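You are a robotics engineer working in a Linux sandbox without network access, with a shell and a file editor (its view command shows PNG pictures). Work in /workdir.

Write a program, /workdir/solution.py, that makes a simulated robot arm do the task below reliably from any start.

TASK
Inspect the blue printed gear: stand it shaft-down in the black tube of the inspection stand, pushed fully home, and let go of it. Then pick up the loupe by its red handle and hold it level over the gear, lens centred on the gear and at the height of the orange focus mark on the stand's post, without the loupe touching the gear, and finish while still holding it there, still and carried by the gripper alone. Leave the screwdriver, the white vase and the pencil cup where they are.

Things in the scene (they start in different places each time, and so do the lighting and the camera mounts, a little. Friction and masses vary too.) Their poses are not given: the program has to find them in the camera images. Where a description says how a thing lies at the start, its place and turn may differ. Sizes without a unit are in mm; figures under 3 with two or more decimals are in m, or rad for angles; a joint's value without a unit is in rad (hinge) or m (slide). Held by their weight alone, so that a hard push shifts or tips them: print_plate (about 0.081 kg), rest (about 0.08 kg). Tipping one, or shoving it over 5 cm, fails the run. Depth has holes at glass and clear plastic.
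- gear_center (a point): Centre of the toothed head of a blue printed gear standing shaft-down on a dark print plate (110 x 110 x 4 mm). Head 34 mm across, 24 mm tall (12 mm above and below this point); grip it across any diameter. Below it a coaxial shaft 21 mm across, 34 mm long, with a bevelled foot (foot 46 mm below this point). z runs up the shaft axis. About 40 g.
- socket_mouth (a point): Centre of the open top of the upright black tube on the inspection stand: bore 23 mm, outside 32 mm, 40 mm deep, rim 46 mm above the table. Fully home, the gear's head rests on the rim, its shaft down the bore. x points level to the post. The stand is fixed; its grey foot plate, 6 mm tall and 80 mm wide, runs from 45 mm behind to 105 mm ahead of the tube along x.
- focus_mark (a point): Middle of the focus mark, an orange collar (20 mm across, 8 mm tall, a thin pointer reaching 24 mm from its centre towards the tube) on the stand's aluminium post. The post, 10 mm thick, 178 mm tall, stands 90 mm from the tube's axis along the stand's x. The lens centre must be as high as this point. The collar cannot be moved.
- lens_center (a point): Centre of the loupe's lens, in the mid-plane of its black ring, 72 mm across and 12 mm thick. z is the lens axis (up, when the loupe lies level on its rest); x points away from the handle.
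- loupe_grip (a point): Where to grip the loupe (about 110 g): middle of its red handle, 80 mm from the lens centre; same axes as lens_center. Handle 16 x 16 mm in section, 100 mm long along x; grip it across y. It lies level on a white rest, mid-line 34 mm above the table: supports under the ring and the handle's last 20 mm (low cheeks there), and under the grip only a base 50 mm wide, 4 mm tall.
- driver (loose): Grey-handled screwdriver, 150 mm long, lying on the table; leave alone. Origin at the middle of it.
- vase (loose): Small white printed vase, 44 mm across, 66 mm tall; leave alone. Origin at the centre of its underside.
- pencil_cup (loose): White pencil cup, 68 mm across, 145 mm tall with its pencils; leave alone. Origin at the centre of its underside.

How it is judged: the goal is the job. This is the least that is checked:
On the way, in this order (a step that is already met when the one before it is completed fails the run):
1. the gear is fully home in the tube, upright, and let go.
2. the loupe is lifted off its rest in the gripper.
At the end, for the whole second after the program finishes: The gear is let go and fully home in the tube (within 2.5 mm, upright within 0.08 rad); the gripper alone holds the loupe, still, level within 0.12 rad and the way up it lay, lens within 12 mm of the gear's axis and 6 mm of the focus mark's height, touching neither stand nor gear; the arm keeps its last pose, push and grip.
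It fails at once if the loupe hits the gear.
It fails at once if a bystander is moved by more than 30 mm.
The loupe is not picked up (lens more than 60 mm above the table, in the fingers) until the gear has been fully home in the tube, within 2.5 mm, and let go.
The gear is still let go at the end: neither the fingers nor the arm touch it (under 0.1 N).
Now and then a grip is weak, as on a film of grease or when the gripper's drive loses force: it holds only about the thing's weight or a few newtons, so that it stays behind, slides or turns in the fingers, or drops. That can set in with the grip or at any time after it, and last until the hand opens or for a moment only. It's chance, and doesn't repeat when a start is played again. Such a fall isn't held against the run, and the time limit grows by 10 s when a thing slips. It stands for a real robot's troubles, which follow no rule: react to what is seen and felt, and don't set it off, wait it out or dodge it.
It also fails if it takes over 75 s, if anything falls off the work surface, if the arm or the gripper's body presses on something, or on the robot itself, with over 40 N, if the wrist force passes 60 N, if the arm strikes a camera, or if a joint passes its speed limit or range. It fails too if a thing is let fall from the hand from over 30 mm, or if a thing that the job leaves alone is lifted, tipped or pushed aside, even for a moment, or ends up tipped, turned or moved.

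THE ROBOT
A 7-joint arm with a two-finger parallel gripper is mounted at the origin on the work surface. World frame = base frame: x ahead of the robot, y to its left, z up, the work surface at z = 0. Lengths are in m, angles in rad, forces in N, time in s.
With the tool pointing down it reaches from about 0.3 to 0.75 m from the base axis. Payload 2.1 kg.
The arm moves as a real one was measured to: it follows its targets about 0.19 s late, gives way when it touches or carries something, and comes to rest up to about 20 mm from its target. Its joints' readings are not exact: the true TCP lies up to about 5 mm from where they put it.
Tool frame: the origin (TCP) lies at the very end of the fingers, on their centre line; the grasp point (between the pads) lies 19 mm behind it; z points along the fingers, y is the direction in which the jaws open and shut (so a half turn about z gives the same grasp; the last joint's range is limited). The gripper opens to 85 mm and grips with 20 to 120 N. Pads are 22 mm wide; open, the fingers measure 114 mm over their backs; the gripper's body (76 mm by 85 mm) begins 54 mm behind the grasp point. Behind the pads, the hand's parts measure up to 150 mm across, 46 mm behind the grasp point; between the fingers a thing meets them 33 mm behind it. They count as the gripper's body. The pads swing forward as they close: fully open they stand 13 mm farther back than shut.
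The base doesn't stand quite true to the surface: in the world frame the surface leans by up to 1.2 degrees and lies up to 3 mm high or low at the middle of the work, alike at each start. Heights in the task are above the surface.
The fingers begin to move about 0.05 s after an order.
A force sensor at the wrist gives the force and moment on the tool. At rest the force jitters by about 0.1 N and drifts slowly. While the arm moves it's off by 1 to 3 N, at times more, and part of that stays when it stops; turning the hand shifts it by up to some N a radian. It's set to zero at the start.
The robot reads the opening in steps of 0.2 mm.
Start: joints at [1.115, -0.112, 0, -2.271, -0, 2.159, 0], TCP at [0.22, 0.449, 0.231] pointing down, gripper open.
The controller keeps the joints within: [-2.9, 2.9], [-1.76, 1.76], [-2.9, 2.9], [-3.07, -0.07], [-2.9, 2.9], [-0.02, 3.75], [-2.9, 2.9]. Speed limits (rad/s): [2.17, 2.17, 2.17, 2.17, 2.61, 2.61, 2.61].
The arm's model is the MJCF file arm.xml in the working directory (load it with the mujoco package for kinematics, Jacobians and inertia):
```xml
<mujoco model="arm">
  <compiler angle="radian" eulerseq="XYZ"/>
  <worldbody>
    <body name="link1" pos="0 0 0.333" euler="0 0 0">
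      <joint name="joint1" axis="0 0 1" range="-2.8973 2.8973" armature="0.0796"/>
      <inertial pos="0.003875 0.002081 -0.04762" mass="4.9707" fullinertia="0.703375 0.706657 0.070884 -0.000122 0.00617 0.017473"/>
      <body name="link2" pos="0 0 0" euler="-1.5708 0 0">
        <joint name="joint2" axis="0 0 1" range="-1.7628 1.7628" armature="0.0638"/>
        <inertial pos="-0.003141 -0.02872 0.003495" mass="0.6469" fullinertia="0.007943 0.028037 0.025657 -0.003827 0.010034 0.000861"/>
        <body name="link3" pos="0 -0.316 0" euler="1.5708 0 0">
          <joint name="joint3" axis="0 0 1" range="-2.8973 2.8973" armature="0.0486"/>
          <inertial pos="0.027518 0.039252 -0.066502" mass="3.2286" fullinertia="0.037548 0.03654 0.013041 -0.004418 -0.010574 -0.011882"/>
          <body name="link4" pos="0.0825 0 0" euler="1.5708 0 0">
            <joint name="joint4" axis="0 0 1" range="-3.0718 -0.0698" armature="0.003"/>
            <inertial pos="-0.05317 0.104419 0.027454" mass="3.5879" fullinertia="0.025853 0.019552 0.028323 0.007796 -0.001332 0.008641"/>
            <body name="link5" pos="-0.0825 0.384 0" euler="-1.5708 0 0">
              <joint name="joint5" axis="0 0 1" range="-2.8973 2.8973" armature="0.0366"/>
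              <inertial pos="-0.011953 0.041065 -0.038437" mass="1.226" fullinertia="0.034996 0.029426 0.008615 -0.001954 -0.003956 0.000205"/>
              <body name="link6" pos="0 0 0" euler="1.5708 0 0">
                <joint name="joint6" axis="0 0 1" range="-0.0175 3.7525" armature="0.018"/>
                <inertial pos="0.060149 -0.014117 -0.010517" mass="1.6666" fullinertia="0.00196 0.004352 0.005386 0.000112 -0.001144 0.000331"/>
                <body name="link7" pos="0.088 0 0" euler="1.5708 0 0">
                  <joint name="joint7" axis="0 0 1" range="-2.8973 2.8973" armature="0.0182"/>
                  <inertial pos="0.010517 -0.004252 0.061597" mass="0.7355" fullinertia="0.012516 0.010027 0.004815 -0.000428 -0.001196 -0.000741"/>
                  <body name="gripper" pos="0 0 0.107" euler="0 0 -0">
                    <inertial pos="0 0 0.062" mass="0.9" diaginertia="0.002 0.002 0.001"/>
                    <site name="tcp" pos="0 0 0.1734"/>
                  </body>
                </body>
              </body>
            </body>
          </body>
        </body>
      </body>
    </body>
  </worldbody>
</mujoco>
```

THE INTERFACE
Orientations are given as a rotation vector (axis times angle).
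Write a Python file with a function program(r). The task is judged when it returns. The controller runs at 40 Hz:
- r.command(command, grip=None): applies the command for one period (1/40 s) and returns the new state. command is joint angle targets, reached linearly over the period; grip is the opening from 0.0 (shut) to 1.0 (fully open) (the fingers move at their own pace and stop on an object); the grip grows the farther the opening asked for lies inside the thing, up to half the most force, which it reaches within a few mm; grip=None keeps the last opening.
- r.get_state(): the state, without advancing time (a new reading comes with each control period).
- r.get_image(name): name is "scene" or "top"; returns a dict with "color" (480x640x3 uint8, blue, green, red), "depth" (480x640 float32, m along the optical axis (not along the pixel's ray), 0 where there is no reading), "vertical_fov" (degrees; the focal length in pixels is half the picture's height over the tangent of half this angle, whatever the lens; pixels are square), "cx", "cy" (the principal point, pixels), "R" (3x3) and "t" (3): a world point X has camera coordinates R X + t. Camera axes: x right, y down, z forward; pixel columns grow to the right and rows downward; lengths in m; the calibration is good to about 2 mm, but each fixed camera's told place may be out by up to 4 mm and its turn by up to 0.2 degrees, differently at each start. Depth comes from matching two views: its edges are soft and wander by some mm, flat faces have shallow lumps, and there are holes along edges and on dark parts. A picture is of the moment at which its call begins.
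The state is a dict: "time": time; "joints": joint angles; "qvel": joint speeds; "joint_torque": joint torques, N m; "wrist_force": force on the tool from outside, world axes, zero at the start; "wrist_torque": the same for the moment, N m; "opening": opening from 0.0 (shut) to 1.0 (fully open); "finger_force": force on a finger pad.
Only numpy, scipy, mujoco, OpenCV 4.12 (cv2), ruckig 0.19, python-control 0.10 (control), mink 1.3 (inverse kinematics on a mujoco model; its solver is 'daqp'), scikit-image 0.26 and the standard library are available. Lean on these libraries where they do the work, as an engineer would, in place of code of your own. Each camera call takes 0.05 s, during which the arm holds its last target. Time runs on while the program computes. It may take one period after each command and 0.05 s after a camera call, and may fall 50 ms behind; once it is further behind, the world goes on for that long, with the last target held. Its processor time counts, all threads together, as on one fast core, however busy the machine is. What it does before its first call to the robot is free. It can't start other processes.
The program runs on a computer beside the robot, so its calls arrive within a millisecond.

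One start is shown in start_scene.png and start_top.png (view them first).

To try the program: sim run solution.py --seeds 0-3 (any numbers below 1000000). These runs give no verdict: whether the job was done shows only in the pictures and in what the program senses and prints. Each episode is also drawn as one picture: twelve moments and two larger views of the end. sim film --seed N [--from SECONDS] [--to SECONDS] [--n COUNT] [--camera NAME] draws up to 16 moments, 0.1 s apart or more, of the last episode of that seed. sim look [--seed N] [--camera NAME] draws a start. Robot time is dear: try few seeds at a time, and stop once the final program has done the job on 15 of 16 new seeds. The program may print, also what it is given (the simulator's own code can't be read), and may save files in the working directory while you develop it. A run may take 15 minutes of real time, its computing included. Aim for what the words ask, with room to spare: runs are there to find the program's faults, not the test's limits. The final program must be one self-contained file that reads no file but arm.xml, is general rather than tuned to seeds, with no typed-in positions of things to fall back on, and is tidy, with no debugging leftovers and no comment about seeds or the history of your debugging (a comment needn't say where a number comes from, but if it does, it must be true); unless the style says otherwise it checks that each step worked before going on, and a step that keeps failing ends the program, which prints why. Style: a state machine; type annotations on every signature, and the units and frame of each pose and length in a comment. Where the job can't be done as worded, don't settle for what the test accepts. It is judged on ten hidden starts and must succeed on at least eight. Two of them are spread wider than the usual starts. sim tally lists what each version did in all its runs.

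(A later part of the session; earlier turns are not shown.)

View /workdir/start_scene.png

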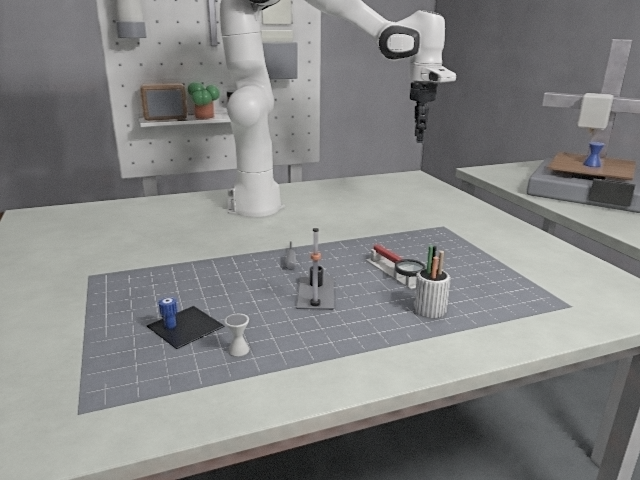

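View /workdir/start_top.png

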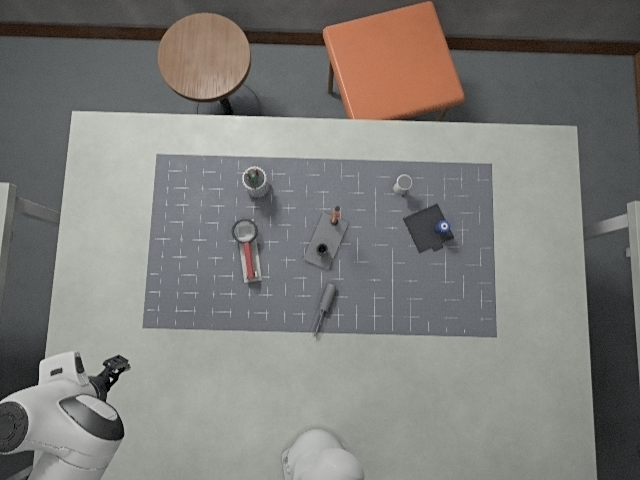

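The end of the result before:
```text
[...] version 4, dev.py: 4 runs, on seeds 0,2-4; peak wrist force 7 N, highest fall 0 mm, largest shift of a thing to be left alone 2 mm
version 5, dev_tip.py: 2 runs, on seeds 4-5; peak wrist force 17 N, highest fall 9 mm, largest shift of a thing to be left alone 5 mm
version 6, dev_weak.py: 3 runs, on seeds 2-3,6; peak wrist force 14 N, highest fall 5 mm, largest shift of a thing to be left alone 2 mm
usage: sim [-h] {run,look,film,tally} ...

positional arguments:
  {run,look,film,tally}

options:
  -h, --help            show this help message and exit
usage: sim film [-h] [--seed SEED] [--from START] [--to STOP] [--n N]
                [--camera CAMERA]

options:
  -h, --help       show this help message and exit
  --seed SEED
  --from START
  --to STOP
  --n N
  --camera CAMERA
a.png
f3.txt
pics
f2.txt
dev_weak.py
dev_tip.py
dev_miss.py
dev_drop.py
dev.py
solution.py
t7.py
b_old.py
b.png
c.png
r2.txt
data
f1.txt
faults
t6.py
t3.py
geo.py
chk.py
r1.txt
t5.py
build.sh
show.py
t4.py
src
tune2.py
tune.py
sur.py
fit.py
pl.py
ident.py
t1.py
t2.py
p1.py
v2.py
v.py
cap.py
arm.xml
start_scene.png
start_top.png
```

```bash
cd /workdir && ls -la pics | tail -30; cat f2.txt f3.txt | cut -c1-220 | head -330
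```

```text
-rw-r--r-- 1 agent agent 1686507 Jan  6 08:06 film_40_101.png
-rw-r--r-- 1 agent agent 1566691 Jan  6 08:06 film_40_102.png
-rw-r--r-- 1 agent agent 1793432 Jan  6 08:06 film_40_103.png
-rw-r--r-- 1 agent agent 1622285 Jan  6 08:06 film_40_104.png
-rw-r--r-- 1 agent agent 1700573 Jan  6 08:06 film_40_105.png
-rw-r--r-- 1 agent agent 1826108 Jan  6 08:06 film_40_106.png
-rw-r--r-- 1 agent agent 1788630 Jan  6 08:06 film_40_107.png
-rw-r--r-- 1 agent agent 1629339 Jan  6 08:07 film_43_102.png
-rw-r--r-- 1 agent agent 1816088 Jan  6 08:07 film_43_103.png
-rw-r--r-- 1 agent agent 1680555 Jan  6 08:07 film_43_105.png
-rw-r--r-- 1 agent agent 1686393 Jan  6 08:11 film_51_200.png
-rw-r--r-- 1 agent agent 1640066 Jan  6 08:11 film_51_201.png
-rw-r--r-- 1 agent agent 1770510 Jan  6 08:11 film_51_202.png
-rw-r--r-- 1 agent agent 1718471 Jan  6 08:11 film_51_203.png
-rw-r--r-- 1 agent agent 1752706 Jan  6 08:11 film_51_204.png
-rw-r--r-- 1 agent agent 1667655 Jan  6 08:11 film_51_205.png
-rw-r--r-- 1 agent agent 1572323 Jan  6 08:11 film_51_206.png
-rw-r--r-- 1 agent agent 1739347 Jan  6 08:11 film_51_207.png
-rw-r--r-- 1 agent agent 1722049 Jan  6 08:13 film_59_208.png
-rw-r--r-- 1 agent agent 1758374 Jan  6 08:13 film_59_209.png
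-rw-r--r-- 1 agent agent 1723978 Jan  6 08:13 film_59_210.png
-rw-r--r-- 1 agent agent 1777046 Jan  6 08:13 film_59_211.png
-rw-r--r-- 1 agent agent 1775409 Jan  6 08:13 film_59_212.png
-rw-r--r-- 1 agent agent 1539758 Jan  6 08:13 film_59_213.png
-rw-r--r-- 1 agent agent 1710082 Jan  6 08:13 film_59_214.png
-rw-r--r-- 1 agent agent 1543245 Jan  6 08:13 film_59_215.png
-rw-r--r-- 1 agent agent 1598206 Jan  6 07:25 film_9_0.png
-rw-r--r-- 1 agent agent 1046281 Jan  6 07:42 part_0_4.png
-rw-r--r-- 1 agent agent 1111254 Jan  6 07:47 part_1_2.png
-rw-r--r-- 1 agent agent  943904 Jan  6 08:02 part_2_12.png
seed 200: ran (21.98 s, 0.76 s of it while the program computed)
  peaks (forces smoothed over 0.04 s; joint_speed as a share of its limit): {'wrist_N': 6.3, 'joint_speed': 0.46}
  printed:
      0.0 s  SURVEY
      0.0 s  GRASP_GEAR
      5.9 s  the jaws stopped 31.7 mm apart, with 59 N
      5.9 s  CARRY_GEAR
      8.4 s  SEAT_GEAR
      8.9 s  it is seen [-0.2 -3.  -0.4] mm from where expected, turned by 0.00 rad
     13.1 s  the hand went 34.8 mm down with the gear, [-0.7 -0.6] mm from where it was aimed
     13.1 s  the gear is seen -2.1 mm above its seat
     13.1 s  RELEASE_GEAR
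     14.3 s  the gear is seen -2.1 mm above its seat
     14.3 s  GRASP_LOUPE
     17.4 s  the jaws stopped 14.9 mm apart, with 58 N
     17.4 s  CARRY_LOUPE
     18.6 s  it is seen [-0.5 -0.8 -0.7] mm from where expected, turned by 0.01 rad
     19.8 s  FOCUS_LOUPE
     20.6 s  it is seen [0.3 0.6 0.3] mm from where expected, turned by 0.01 rad
     20.7 s  the lens is [-0.2  0.3  0.8] mm from its place, 0.00 rad from level
     20.7 s  DONE: the gear is home and the loupe is held over it
seed 201: ran (21.23 s, 0.81 s of it while the program computed)
  peaks (forces smoothed over 0.04 s; joint_speed as a share of its limit): {'wrist_N': 5.81, 'joint_speed': 0.32}
  printed:
      0.0 s  SURVEY
      0.0 s  GRASP_GEAR
      4.9 s  the jaws stopped 32.0 mm apart, with 60 N
      4.9 s  CARRY_GEAR
      7.6 s  SEAT_GEAR
      8.1 s  it is seen [-0.1  3.8  0.8] mm from where expected, turned by 0.00 rad
     12.1 s  the hand went 33.4 mm down with the gear, [ 0.6 -0.1] mm from where it was aimed
     12.1 s  the gear is seen 0.2 mm above its seat
     12.1 s  RELEASE_GEAR
     13.3 s  the gear is seen -1.1 mm above its seat
     13.3 s  GRASP_LOUPE
     16.7 s  the jaws stopped 15.0 mm apart, with 59 N
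     16.7 s  CARRY_LOUPE
     17.8 s  it is seen [-0.1 -0.7  0.1] mm from where expected, turned by 0.00 rad
     19.4 s  FOCUS_LOUPE
     19.8 s  it is seen [-0.   0.   0.7] mm from where expected, turned by 0.01 rad
     19.9 s  the lens is [-0.8  0.3  1.1] mm from its place, 0.01 rad from level
     19.9 s  DONE: the gear is home and the loupe is held over it
seed 202: ran (21.8 s, 0.72 s of it while the program computed)
  peaks (forces smoothed over 0.04 s; joint_speed as a share of its limit): {'wrist_N': 4.58, 'joint_speed': 0.35}
  printed:
      0.0 s  SURVEY
      0.0 s  GRASP_GEAR
      4.7 s  the jaws stopped 31.9 mm apart, with 60 N
      4.7 s  CARRY_GEAR
      7.4 s  SEAT_GEAR
      7.5 s  it is seen [-0.   1.1 -1.1] mm from where expected, turned by 0.00 rad
     11.4 s  the hand went 35.1 mm down with the gear, [-0.2  0.2] mm from where it was aimed
     11.4 s  the gear is seen -0.2 mm above its seat
     11.4 s  RELEASE_GEAR
     12.6 s  the gear is seen 0.3 mm above its seat
     12.6 s  GRASP_LOUPE
     16.5 s  the jaws stopped 14.9 mm apart, with 59 N
     16.5 s  CARRY_LOUPE
     17.7 s  it is seen [ 0.   0.5 -0.7] mm from where expected, turned by 0.01 rad
     19.7 s  FOCUS_LOUPE
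     19.9 s  it is seen [-1.5 -3.6  0.1] mm from where expected, turned by 0.01 rad
     20.0 s  the lens is [-2.3 -4.1  0.1] mm from its place, 0.00 rad from level
     20.4 s  it is seen [-0.1 -0.4 -0.2] mm from where expected, turned by 0.01 rad
     20.5 s  the lens is [-0.4 -0.7  0. ] mm from its place, 0.00 rad from level
     20.5 s  DONE: the gear is home and the loupe is held over it
seed 203: ran (23.24 s, 0.74 s of it while the program computed)
  peaks (forces smoothed over 0.04 s; joint_speed as a share of its limit): {'wrist_N': 4.56, 'joint_speed': 0.48}
  printed:
      0.0 s  SURVEY
      0.0 s  GRASP_GEAR
      5.5 s  the jaws stopped 31.9 mm apart, with 59 N
      5.5 s  CARRY_GEAR
      7.5 s  SEAT_GEAR
      8.0 s  it is seen [-0.6  4.5 -0.1] mm from where expected, turned by 0.00 rad
     13.0 s  the hand went 33.6 mm down with the gear, [0.3 0.1] mm from where it was aimed
     13.0 s  the gear is seen 0.4 mm above its seat
     13.0 s  RELEASE_GEAR
     14.3 s  the gear is seen 1.3 mm above its seat
     14.3 s  GRASP_LOUPE
     18.3 s  the jaws stopped 14.9 mm apart, with 59 N
     18.3 s  CARRY_LOUPE
     19.5 s  it is seen [-2.3 -3.2 -1.4] mm from where expected, turned by 0.02 rad
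     21.5 s  FOCUS_LOUPE
     21.8 s  it is seen [ 0.7  2.5 -0.3] mm from where expected, turned by 0.02 rad
     21.9 s  the lens is [ 0.2  2.1 -0.2] mm from its place, 0.00 rad from level
     21.9 s  DONE: the gear is home and the loupe is held over it
seed 204: ran (29.72 s, 1.25 s of it while the program computed)
  peaks (forces smoothed over 0.04 s; joint_speed as a share of its limit): {'wrist_N': 6.09, 'joint_speed': 0.53}
  printed:
      0.0 s  SURVEY
      0.0 s  GRASP_GEAR
      4.7 s  the jaws stopped 31.9 mm apart, with 60 N
      4.7 s  CARRY_GEAR
      7.5 s  SEAT_GEAR
      7.9 s  it is seen [-0.1  0.8 -0.6] mm from where expected, turned by 0.00 rad
     11.9 s  the hand went 35.1 mm down with the gear, [-0.6 -0. ] mm from where it was aimed
     11.9 s  the gear is seen -2.4 mm above its seat
     11.9 s  RELEASE_GEAR
     13.1 s  the gear is seen -0.8 mm above its seat
     13.1 s  GRASP_LOUPE
     16.8 s  the jaws stopped 14.9 mm apart, with 59 N
     16.8 s  CARRY_LOUPE
     16.9 s  CARRY_LOUPE failed: the grip lost its force
     17.1 s  SET_DOWN
     18.8 s  LOOK_AGAIN
     20.4 s  the gear is seen -1.0 mm above its seat
     20.4 s  GRASP_LOUPE
     25.1 s  the jaws stopped 14.9 mm apart, with 59 N
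     25.1 s  CARRY_LOUPE
     26.1 s  it is seen [-0.1 -0.6 -0.6] mm from where expected, turned by 0.01 rad
     27.9 s  FOCUS_LOUPE
     28.3 s  it is seen [-1.  -2.   0.2] mm from where expected, turned by 0.01 rad
     28.4 s  the lens is [-1.4 -1.7  0.5] mm from its place, 0.00 rad from level
     28.4 s  DONE: the gear is home and the loupe is held over it
seed 205: ran (21.16 s, 0.81 s of it while the program computed)
  peaks (forces smoothed over 0.04 s; joint_speed as a share of its limit): {'wrist_N': 5.74, 'joint_speed': 0.48}
  printed:
      0.0 s  SURVEY
      0.0 s  GRASP_GEAR
      4.6 s  the jaws stopped 31.7 mm apart, with 59 N
      4.6 s  CARRY_GEAR
      7.9 s  SEAT_GEAR
      8.0 s  it is seen [-0.1  3.6 -1.2] mm from where expected, turned by 0.00 rad
     12.1 s  the hand went 35.1 mm down with the gear, [-0.3  0.2] mm from where it was aimed
     12.1 s  the gear is seen -1.1 mm above its seat
     12.1 s  RELEASE_GEAR
     13.4 s  the gear is seen -0.8 mm above its seat
     13.4 s  GRASP_LOUPE
     17.0 s  the jaws stopped 14.7 mm apart, with 59 N
     17.0 s  CARRY_LOUPE
     18.2 s  it is seen [ 0.2  1.4 -0. ] mm from where expected, turned by 0.00 rad
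     19.6 s  FOCUS_LOUPE
     19.7 s  it is seen [-0.6 -1.5  0.6] mm from where expected, turned by 0.01 rad
     19.9 s  the lens is [-0.9 -2.1  1. ] mm from its place, 0.01 rad from level
     19.9 s  DONE: the gear is home and the loupe is held over it
seed 206: ran (21.11 s, 0.71 s of it while the program computed)
  peaks (forces smoothed over 0.04 s; joint_speed as a share of its limit): {'wrist_N': 4.92, 'joint_speed': 0.45}
  printed:
      0.0 s  SURVEY
      0.0 s  GRASP_GEAR
      4.7 s  the jaws stopped 31.9 mm apart, with 60 N
      4.7 s  CARRY_GEAR
      7.7 s  SEAT_GEAR
      7.8 s  it is seen [-0.1  3.3 -2.3] mm from where expected, turned by 0.00 rad
     12.2 s  the hand went 36.4 mm down with the gear, [-0.5 -0.2] mm from where it was aimed
     12.2 s  the gear is seen -0.1 mm above its seat
     12.2 s  RELEASE_GEAR
     13.4 s  the gear is seen 0.0 mm above its seat
     13.4 s  GRASP_LOUPE
     16.9 s  the jaws stopped 14.9 mm apart, with 59 N
     16.9 s  CARRY_LOUPE
     18.1 s  it is seen [ 0.1  0.2 -0.3] mm from where expected, turned by 0.00 rad
     19.4 s  FOCUS_LOUPE
     19.7 s  it is seen [-0.6 -1.4 -0. ] mm from where expected, turned by 0.00 rad
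     19.8 s  the lens is [-1.2 -0.8 -0. ] mm from its place, 0.00 rad from level
     19.8 s  DONE: the gear is home and the loupe is held over it
seed 207: ran (28.61 s, 1.16 s of it while the program computed)
  peaks (forces smoothed over 0.04 s; joint_speed as a share of its limit): {'wrist_N': 5.29, 'joint_speed': 0.54}
  printed:
      0.0 s  SURVEY
      0.0 s  GRASP_GEAR
      5.3 s  the jaws stopped 31.7 mm apart, with 59 N
      5.3 s  CARRY_GEAR
      5.3 s  CARRY_GEAR failed: the grip lost its force
      5.6 s  SET_DOWN
      7.1 s  LOOK_AGAIN
      8.5 s  GRASP_GEAR
     12.5 s  the jaws stopped 31.7 mm apart, with 59 N
     12.5 s  CARRY_GEAR
     15.4 s  SEAT_GEAR
     15.5 s  it is seen [ 0.   1.6 -0.8] mm from where expected, turned by 0.00 rad
     19.4 s  the hand went 33.1 mm down with the gear, [-0.6 -0.6] mm from where it was aimed
     19.4 s  the gear is seen -0.3 mm above its seat
     19.4 s  RELEASE_GEAR
     20.6 s  the gear is seen -1.0 mm above its seat
     20.6 s  GRASP_LOUPE
     23.9 s  the jaws stopped 14.9 mm apart, with 58 N
     23.9 s  CARRY_LOUPE
     25.2 s  it is seen [-2.2 -3.5 -0.6] mm from where expected, turned by 0.01 rad
     26.4 s  FOCUS_LOUPE
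     27.2 s  it is seen [-0.3 -0.6  0.4] mm from where expected, turned by 0.00 rad
     27.3 s  the lens is [-1.  -1.   1.2] mm from its place, 0.01 rad from level
     27.3 s  DONE: the gear is home and the loupe is held over it
seed 200 drawn, picture: /workdir/pics/film_51_200.png
seed 201 drawn, picture: /workdir/pics/film_51_201.png
seed 202 drawn, picture: /workdir/pics/film_51_202.png
seed 203 drawn, picture: /workdir/pics/film_51_203.png
seed 204 drawn, picture: /workdir/pics/film_51_204.png
seed 205 drawn, picture: /workdir/pics/film_51_205.png
seed 206 drawn, picture: /workdir/pics/film_51_206.png
seed 207 drawn, picture: /workdir/pics/film_51_207.png
8 run
seed 208: ran (24.61 s, 0.71 s of it while the program computed)
  peaks (forces smoothed over 0.04 s; joint_speed as a share of its limit): {'wrist_N': 5.82, 'joint_speed': 0.47}
  printed:
      0.0 s  SURVEY
      0.0 s  GRASP_GEAR
      6.8 s  the jaws stopped 31.9 mm apart, with 59 N
      6.8 s  CARRY_GEAR
     10.2 s  SEAT_GEAR
     10.7 s  it is seen [-0.4  0.9  0.2] mm from where expected, turned by 0.00 rad
     14.7 s  the hand went 34.7 mm down with the gear, [ 2.3 -0.1] mm from where it was aimed
     14.7 s  the gear is seen -0.4 mm above its seat
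     14.7 s  RELEASE_GEAR
     15.9 s  the gear is seen -0.5 mm above its seat
     15.9 s  GRASP_LOUPE
     19.2 s  the jaws stopped 14.9 mm apart, with 59 N
     19.2 s  CARRY_LOUPE
     20.5 s  it is seen [-0.6 -0.8 -0.9] mm from where expected, turned by 0.01 rad
     22.1 s  FOCUS_LOUPE
     22.4 s  it is seen [1.8 4.1 0.8] mm from where expected, turned by 0.00 rad
     22.5 s  the lens is [1.3 3.3 0.5] mm from its place, 0.01 rad from level
     23.2 s  it is seen [-1.4 -3.1  0.1] mm from where expected, turned by 0.00 rad
     23.3 s  the lens is [-1.  -2.7 -0.1] mm from its place, 0.00 rad from level
     23.3 s  DONE: the gear is home and the loupe is held over it
seed 209: ran (32.09 s, 1.24 s of it while the program computed)
  peaks (forces smoothed over 0.04 s; joint_speed as a share of its limit): {'wrist_N': 6.76, 'joint_speed': 0.53}
  printed:
      0.0 s  SURVEY
      0.0 s  GRASP_GEAR
      5.1 s  the jaws stopped 31.7 mm apart, with 59 N
      5.1 s  CARRY_GEAR
      6.8 s  SEAT_GEAR
      7.3 s  it is seen [-0.2 -1.7 -1.1] mm from where expected, turned by 0.00 rad
     12.3 s  the hand went 35.5 mm down with the gear, [-0.7  0.4] mm from where it was aimed
     12.3 s  the gear is seen 0.2 mm above its seat
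     12.3 s  RELEASE_GEAR
     13.5 s  the gear is seen 0.5 mm above its seat
     13.5 s  GRASP_LOUPE
     17.0 s  the jaws stopped 14.7 mm apart, with 60 N
     17.0 s  CARRY_LOUPE
     17.2 s  CARRY_LOUPE failed: the grip lost its force
     17.4 s  SET_DOWN
     19.9 s  LOOK_AGAIN
     21.7 s  the gear is seen 0.4 mm above its seat
     21.7 s  GRASP_LOUPE
     26.6 s  the jaws stopped 14.7 mm apart, with 59 N
     26.6 s  CARRY_LOUPE
     27.8 s  it is seen [ 0.2  2.  -0.6] mm from where expected, turned by 0.01 rad
     30.0 s  FOCUS_LOUPE
     30.7 s  it is seen [-0.6 -1.8 -0.1] mm from where expected, turned by 0.01 rad
     30.8 s  the lens is [-1.2 -2.3  0.5] mm from its place, 0.00 rad from level
     30.8 s  DONE: the gear is home and the loupe is held over it
seed 210: ran (21.9 s, 0.72 s of it while the program computed)
  peaks (forces smoothed over 0.04 s; joint_speed as a share of its limit): {'wrist_N': 5.23, 'joint_speed': 0.39}
  printed:
      0.0 s  SURVEY
      0.0 s  GRASP_GEAR
      5.7 s  the jaws stopped 32.0 mm apart, with 60 N
      5.7 s  CARRY_GEAR
      8.5 s  SEAT_GEAR
      9.0 s  it is seen [-0.5 -2.5 -0.3] mm from where expected, turned by 0.00 rad
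     12.9 s  the hand went 34.5 mm down with the gear, [ 0.4 -0. ] mm from where it was aimed
     12.9 s  the gear is seen 0.5 mm above its seat
     12.9 s  RELEASE_GEAR
     14.2 s  the gear is seen 0.8 mm above its seat
     14.2 s  GRASP_LOUPE
     17.7 s  the jaws stopped 15.0 mm apart, with 58 N
     17.7 s  CARRY_LOUPE
     18.9 s  it is seen [-0.2 -0.3 -0.3] mm from where expected, turned by 0.00 rad
     20.3 s  FOCUS_LOUPE
     20.5 s  it is seen [0.3 0.8 0.4] mm from where expected, turned by 0.00 rad
     20.6 s  the lens is [ 0.   1.6 -0.3] mm from its place, 0.00 rad from level
     20.6 s  DONE: the gear is home and the loupe is held over it
seed 211: ran (31.11 s, 1.26 s of it while the program computed)
  peaks (forces smoothed over 0.04 s; joint_speed as a share of its limit): {'wrist_N': 6.96, 'joint_speed': 0.53}
  printed:
      0.0 s  SURVEY
      0.0 s  GRASP_GEAR
      5.9 s  the jaws stopped 31.9 mm apart, with 60 N
      5.9 s  CARRY_GEAR
      9.2 s  SEAT_GEAR
      9.7 s  it is seen [-0.  -1.7 -0.8] mm from where expected, turned by 0.00 rad
     13.7 s  the hand went 34.8 mm down with the gear, [2.3 0.3] mm from where it was aimed
     13.7 s  the gear is seen -1.4 mm above its seat
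     13.7 s  RELEASE_GEAR
     14.9 s  the gear is seen -0.8 mm above its seat
     14.9 s  GRASP_LOUPE
     18.1 s  the jaws stopped 14.9 mm apart, with 60 N
     18.1 s  CARRY_LOUPE
     18.2 s  CARRY_LOUPE failed: the grip lost its force
     18.5 s  SET_DOWN
     20.1 s  LOOK_AGAIN
     21.9 s  the gear is seen -0.9 mm above its seat
     21.9 s  GRASP_LOUPE
     26.8 s  the jaws stopped 14.9 mm apart, with 58 N
     26.8 s  CARRY_LOUPE
     28.1 s  it is seen [-1.2 -1.8 -1.1] mm from where expected, turned by 0.01 rad
     29.3 s  FOCUS_LOUPE
     29.7 s  it is seen [0.4 1.  1. ] mm from where expected, turned by 0.00 rad
     29.8 s  the lens is [-0.4  0.6  1.3] mm from its place, 0.01 rad from level
     29.8 s  DONE: the gear is home and the loupe is held over it
seed 212: ran (32.22 s, 1.34 s of it while the program computed)
  peaks (forces smoothed over 0.04 s; joint_speed as a share of its limit): {'wrist_N': 5.2, 'joint_speed': 0.5}
  printed:
      0.0 s  SURVEY
      0.0 s  GRASP_GEAR
      4.8 s  the jaws stopped 31.9 mm apart, with 60 N
      4.8 s  CARRY_GEAR
      4.9 s  CARRY_GEAR failed: the grip lost its force
      5.2 s  SET_DOWN
      6.7 s  LOOK_AGAIN
      9.0 s  GRASP_GEAR
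     14.3 s  the jaws stopped 31.9 mm apart, with 60 N
     14.3 s  CARRY_GEAR
     17.9 s  SEAT_GEAR
     18.1 s  it is seen [-0.7  3.9  0.7] mm from where expected, turned by 0.00 rad
     22.5 s  the hand went 34.3 mm down with the gear, [-0.1  0.4] mm from where it was aimed
     22.5 s  the gear is seen -1.3 mm above its seat
     22.5 s  RELEASE_GEAR
     23.7 s  the gear is seen 2.1 mm above its seat
     23.7 s  GRASP_LOUPE
     27.5 s  the jaws stopped 14.9 mm apart, with 58 N
     27.5 s  CARRY_LOUPE
     28.8 s  it is seen [-0.3 -2.4  0.8] mm from where expected, turned by 0.01 rad
     30.5 s  FOCUS_LOUPE
     30.8 s  it is seen [-0.8 -1.7 -0.7] mm from where expected, turned by 0.00 rad
     30.9 s  the lens is [-1.4 -1.  -0.8] mm from its place, 0.01 rad from level
     30.9 s  DONE: the gear is home and the loupe is held over it
seed 213: ran (30.74 s, 1.19 s of it while the program computed)
  peaks (forces smoothed over 0.04 s; joint_speed as a share of its limit): {'wrist_N': 6.75, 'joint_speed': 0.52}
  printed:
      0.0 s  SURVEY
      0.0 s  GRASP_GEAR
      5.5 s  the jaws stopped 31.9 mm apart, with 59 N
      5.5 s  CARRY_GEAR
      7.4 s  SEAT_GEAR
      7.9 s  it is seen [-0.2  2.7  0.3] mm from where expected, turned by 0.00 rad
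     12.0 s  the hand went 34.2 mm down with the gear, [-0.7  0.3] mm from where it was aimed
     12.0 s  the gear is seen 0.3 mm above its seat
```

```bash
cd /workdir && sim film --seed 209 --camera top --from 0 --to 32 --n 2; ls -t pics | head -2; python -c "
import cv2,glob,os
f=max(glob.glob('pics/*'),key=os.path.getmtime);print(f,cv2.imread(f).shape)"
```

```text
picture: /workdir/pics/part_3_209.png
part_3_209.png
film_59_215.png
pics/part_3_209.png (450, 1200, 3)
```

```bash
cd /workdir && for s in $(seq 200 215); do sim film --seed $s --camera top --from 0 --to 40 --n 2; done > films.txt 2>&1; cat films.txt; python -c "
import cv2,numpy as np
fs=[l.split()[-1] for l in open('films.txt') if 'picture' in l]
T=[]
for f in fs:
    im=cv2.imread(f);a,b=im[:,:600],im[:,600:]
    ga,gb=[cv2.cvtColor(x,cv2.COLOR_BGR2GRAY) for x in (a,b)]
    o=np.dstack([gb,gb,ga]);cv2.putText(o,f[-7:-4],(500,30),0,1,(0,255,0),2);T.append(o)
for k in range(4):
    t=T[4*k:4*k+4];cv2.imwrite(f'ov{k}.png',cv2.resize(np.vstack([np.hstack(t[:2]),np.hstack(t[2:])]),None,fx=1.4,fy=1.4,interpolation=cv2.INTER_CUBIC))
"
```

View /workdir/ov0.png

View /workdir/ov1.png

View /workdir/ov2.png

View /workdir/ov3.png

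```text
picture: /workdir/pics/part_4_200.png
picture: /workdir/pics/part_5_201.png
picture: /workdir/pics/part_6_202.png
picture: /workdir/pics/part_7_203.png
picture: /workdir/pics/part_8_204.png
picture: /workdir/pics/part_9_205.png
picture: /workdir/pics/part_10_206.png
picture: /workdir/pics/part_11_207.png
picture: /workdir/pics/part_12_208.png
picture: /workdir/pics/part_13_209.png
picture: /workdir/pics/part_14_210.png
picture: /workdir/pics/part_15_211.png
picture: /workdir/pics/part_16_212.png
picture: /workdir/pics/part_17_213.png
picture: /workdir/pics/part_18_214.png
picture: /workdir/pics/part_19_215.png
```

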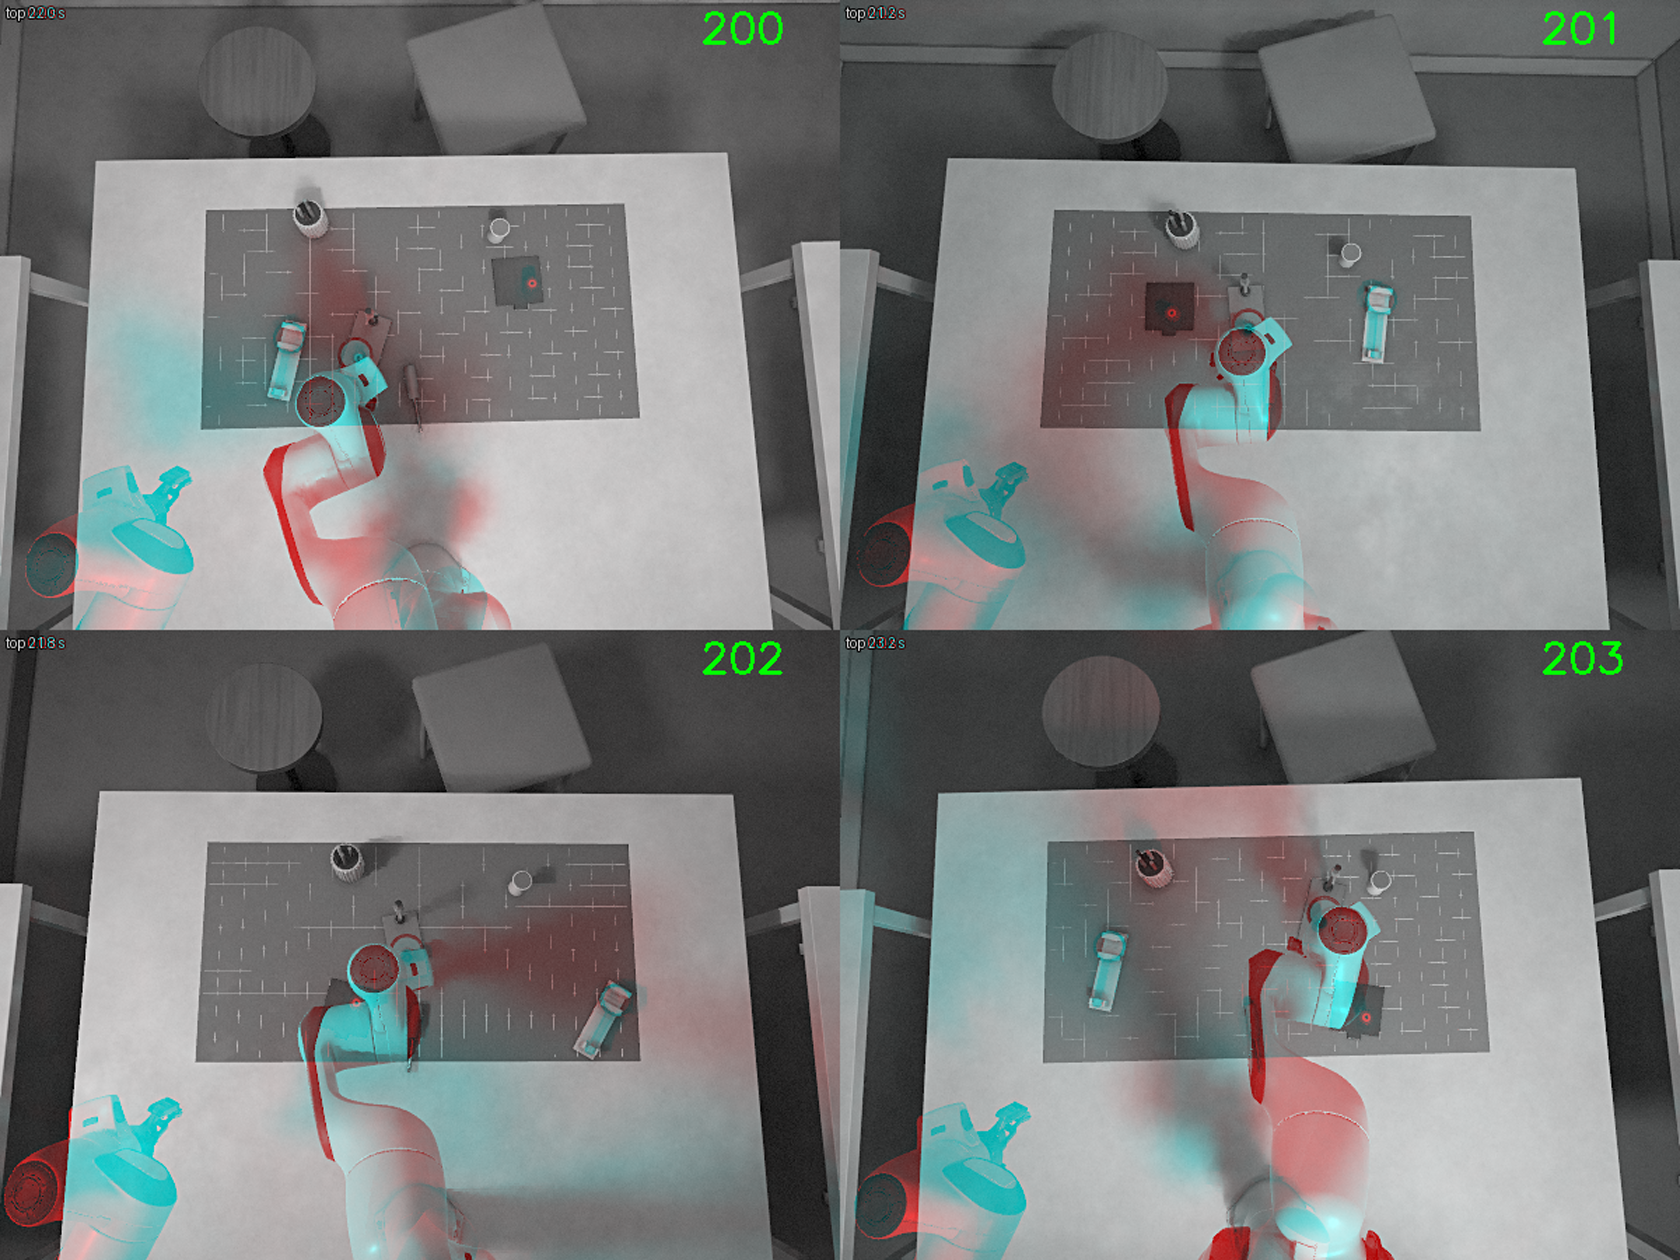

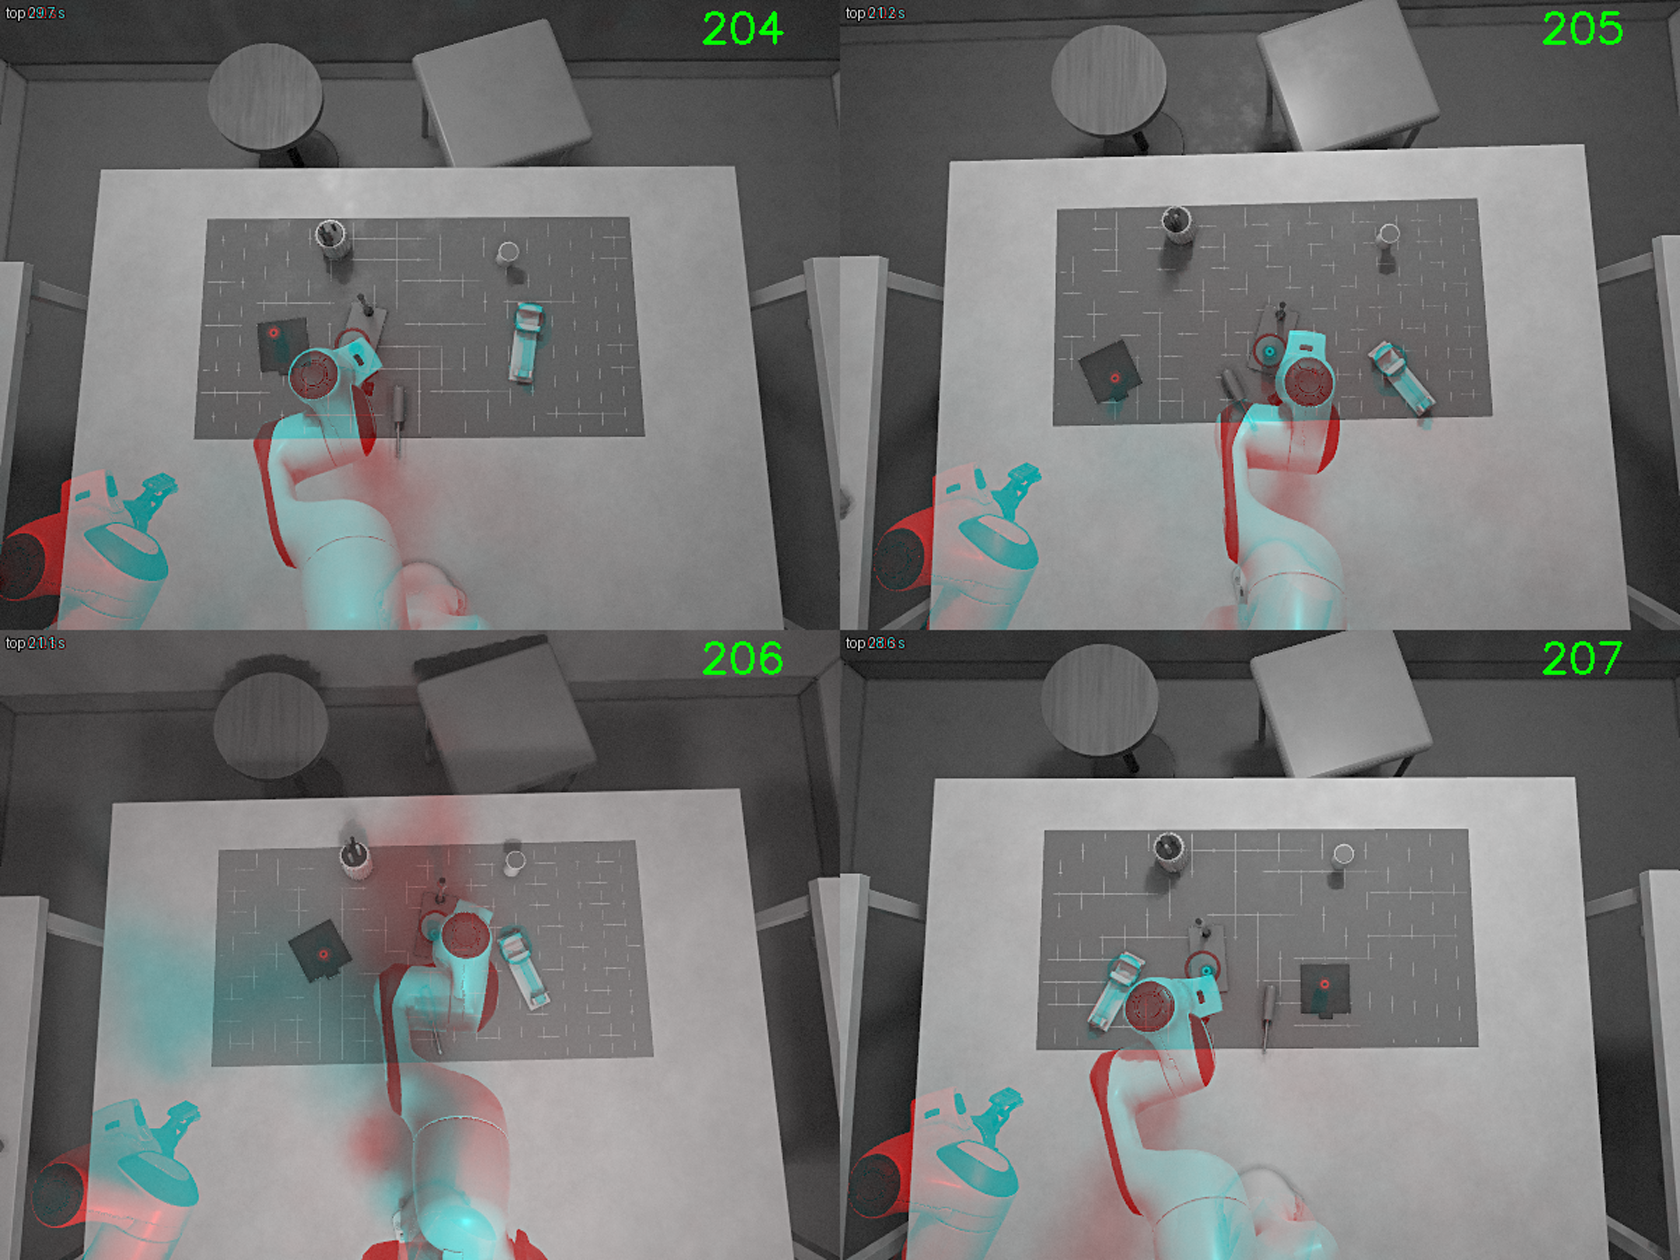

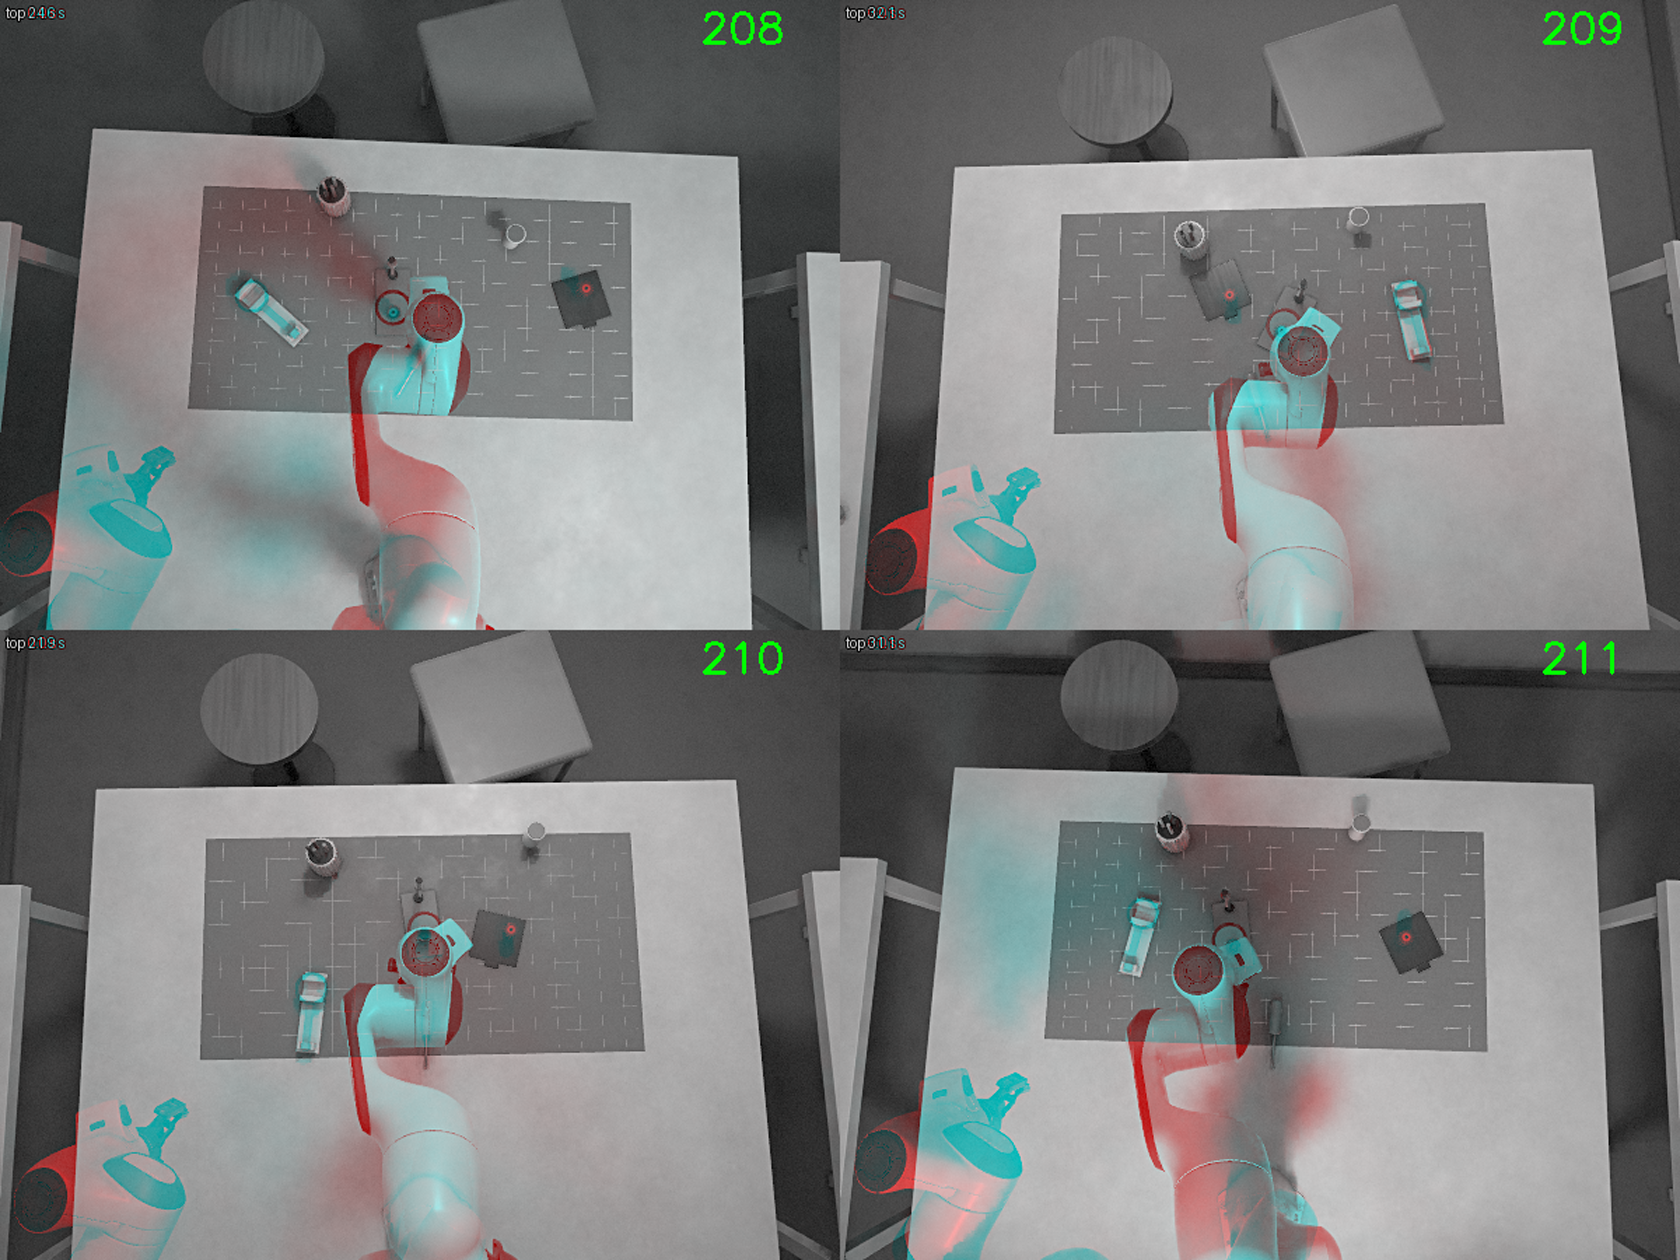

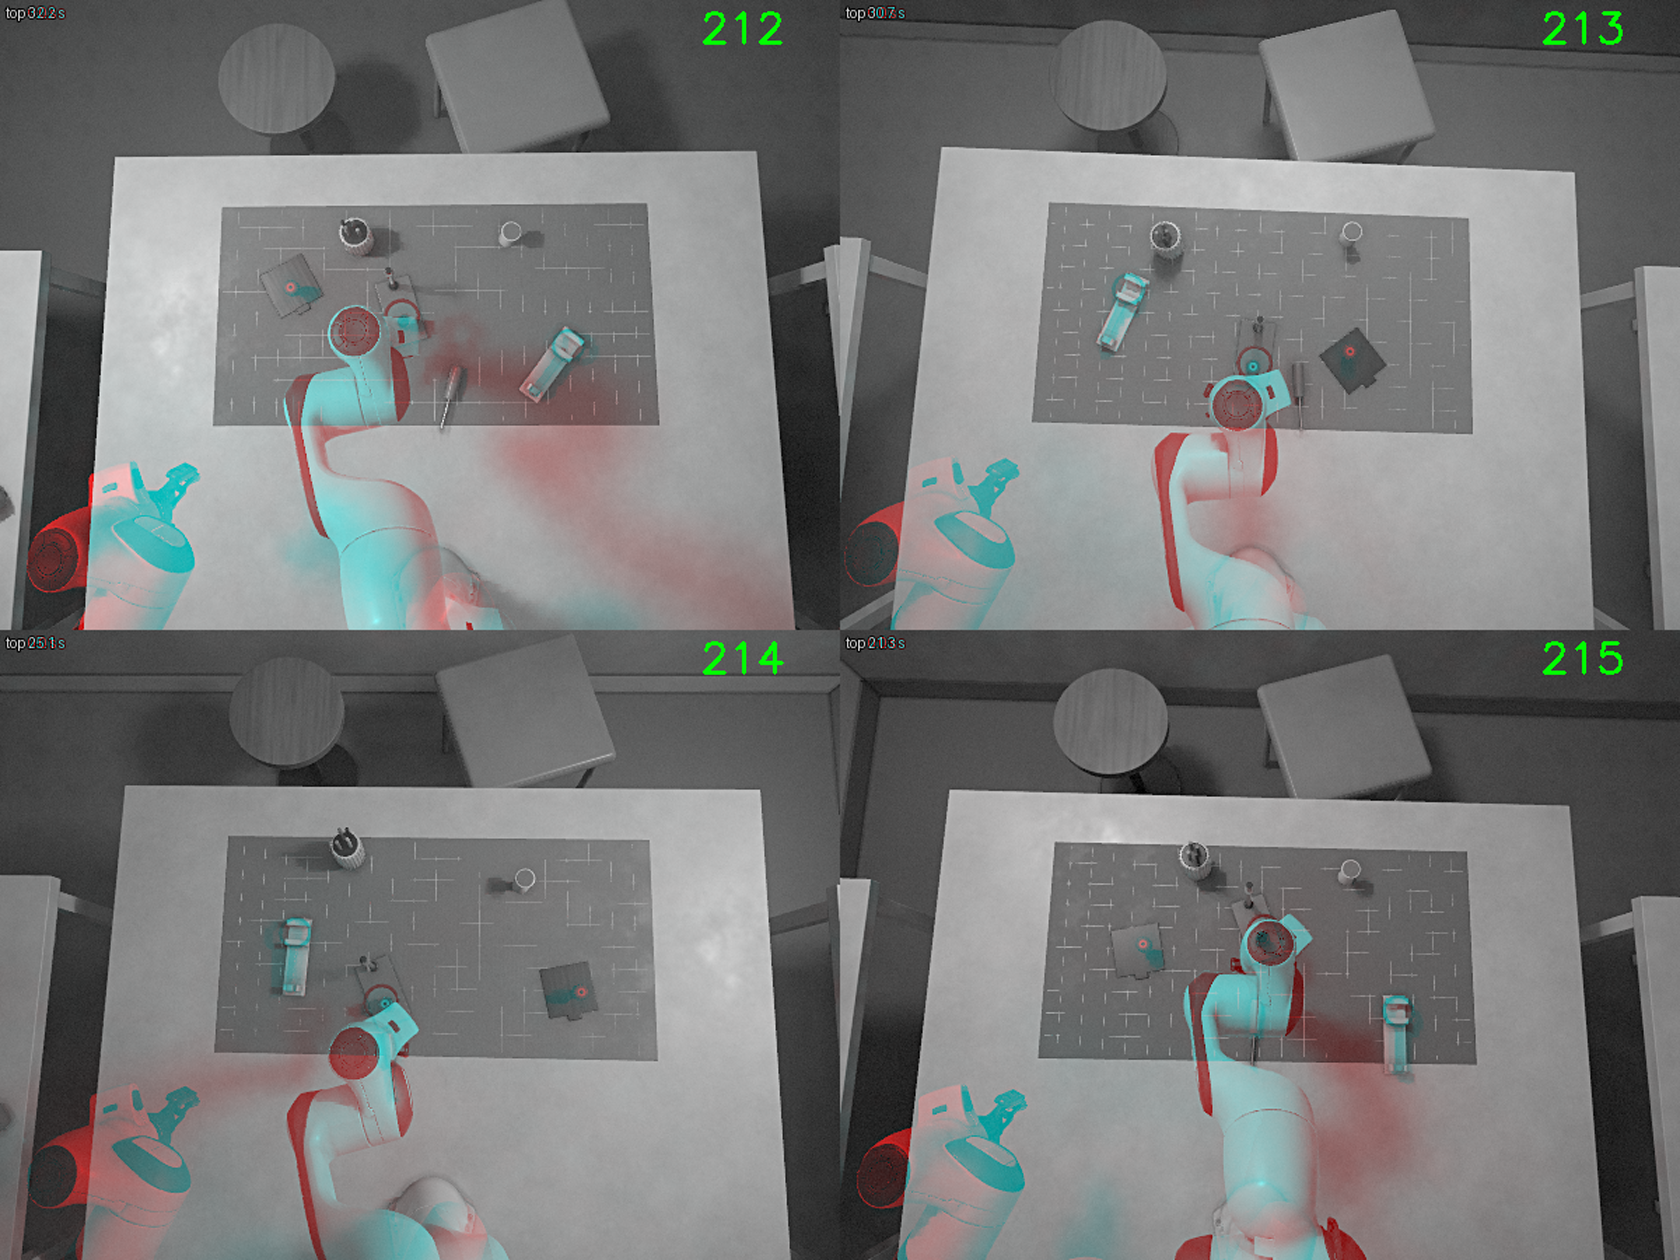

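```bash
cd /workdir && python -c "
import cv2,numpy as np
fs={l.split()[-1][-7:-4]:l.split()[-1] for l in open('films.txt') if 'picture' in l}
C={'204':(527,343),'209':(572,322),'211':(300,305),'213':(283,312),'208':(270,312),'210':(310,383)}
T=[]
for s,(x,y) in C.items():
    im=cv2.imread(fs[s]);a,b=im[:,:600],im[:,600:]
    x,y=int(x/1.4),int(y/1.4)
    ga,gb=[cv2.cvtColor(v,cv2.COLOR_BGR2GRAY)[y-42:y+42,x-42:x+42] for v in (a,b)]
    o=cv2.resize(np.dstack([gb,gb,ga]),None,fx=6,fy=6,interpolation=cv2.INTER_CUBIC);cv2.putText(o,s,(10,30),0,1,(0,255,0),2);T.append(o)
cv2.imwrite('ov.png',np.vstack([np.hstack(T[:3]),np.hstack(T[3:])]))
"
```

View /workdir/ov.png

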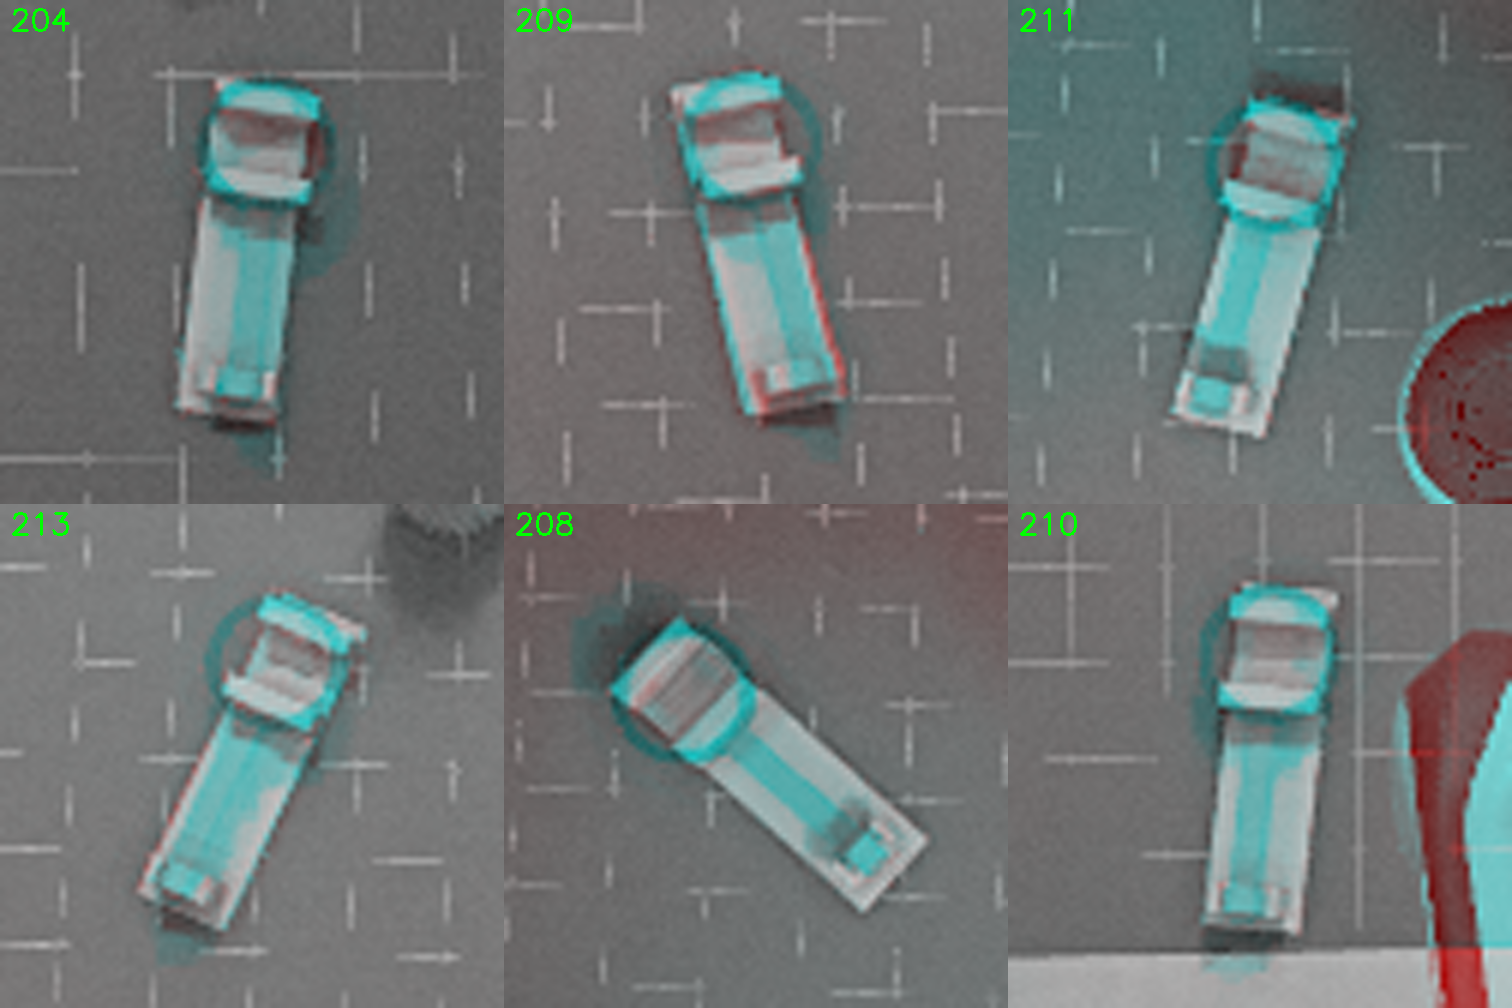

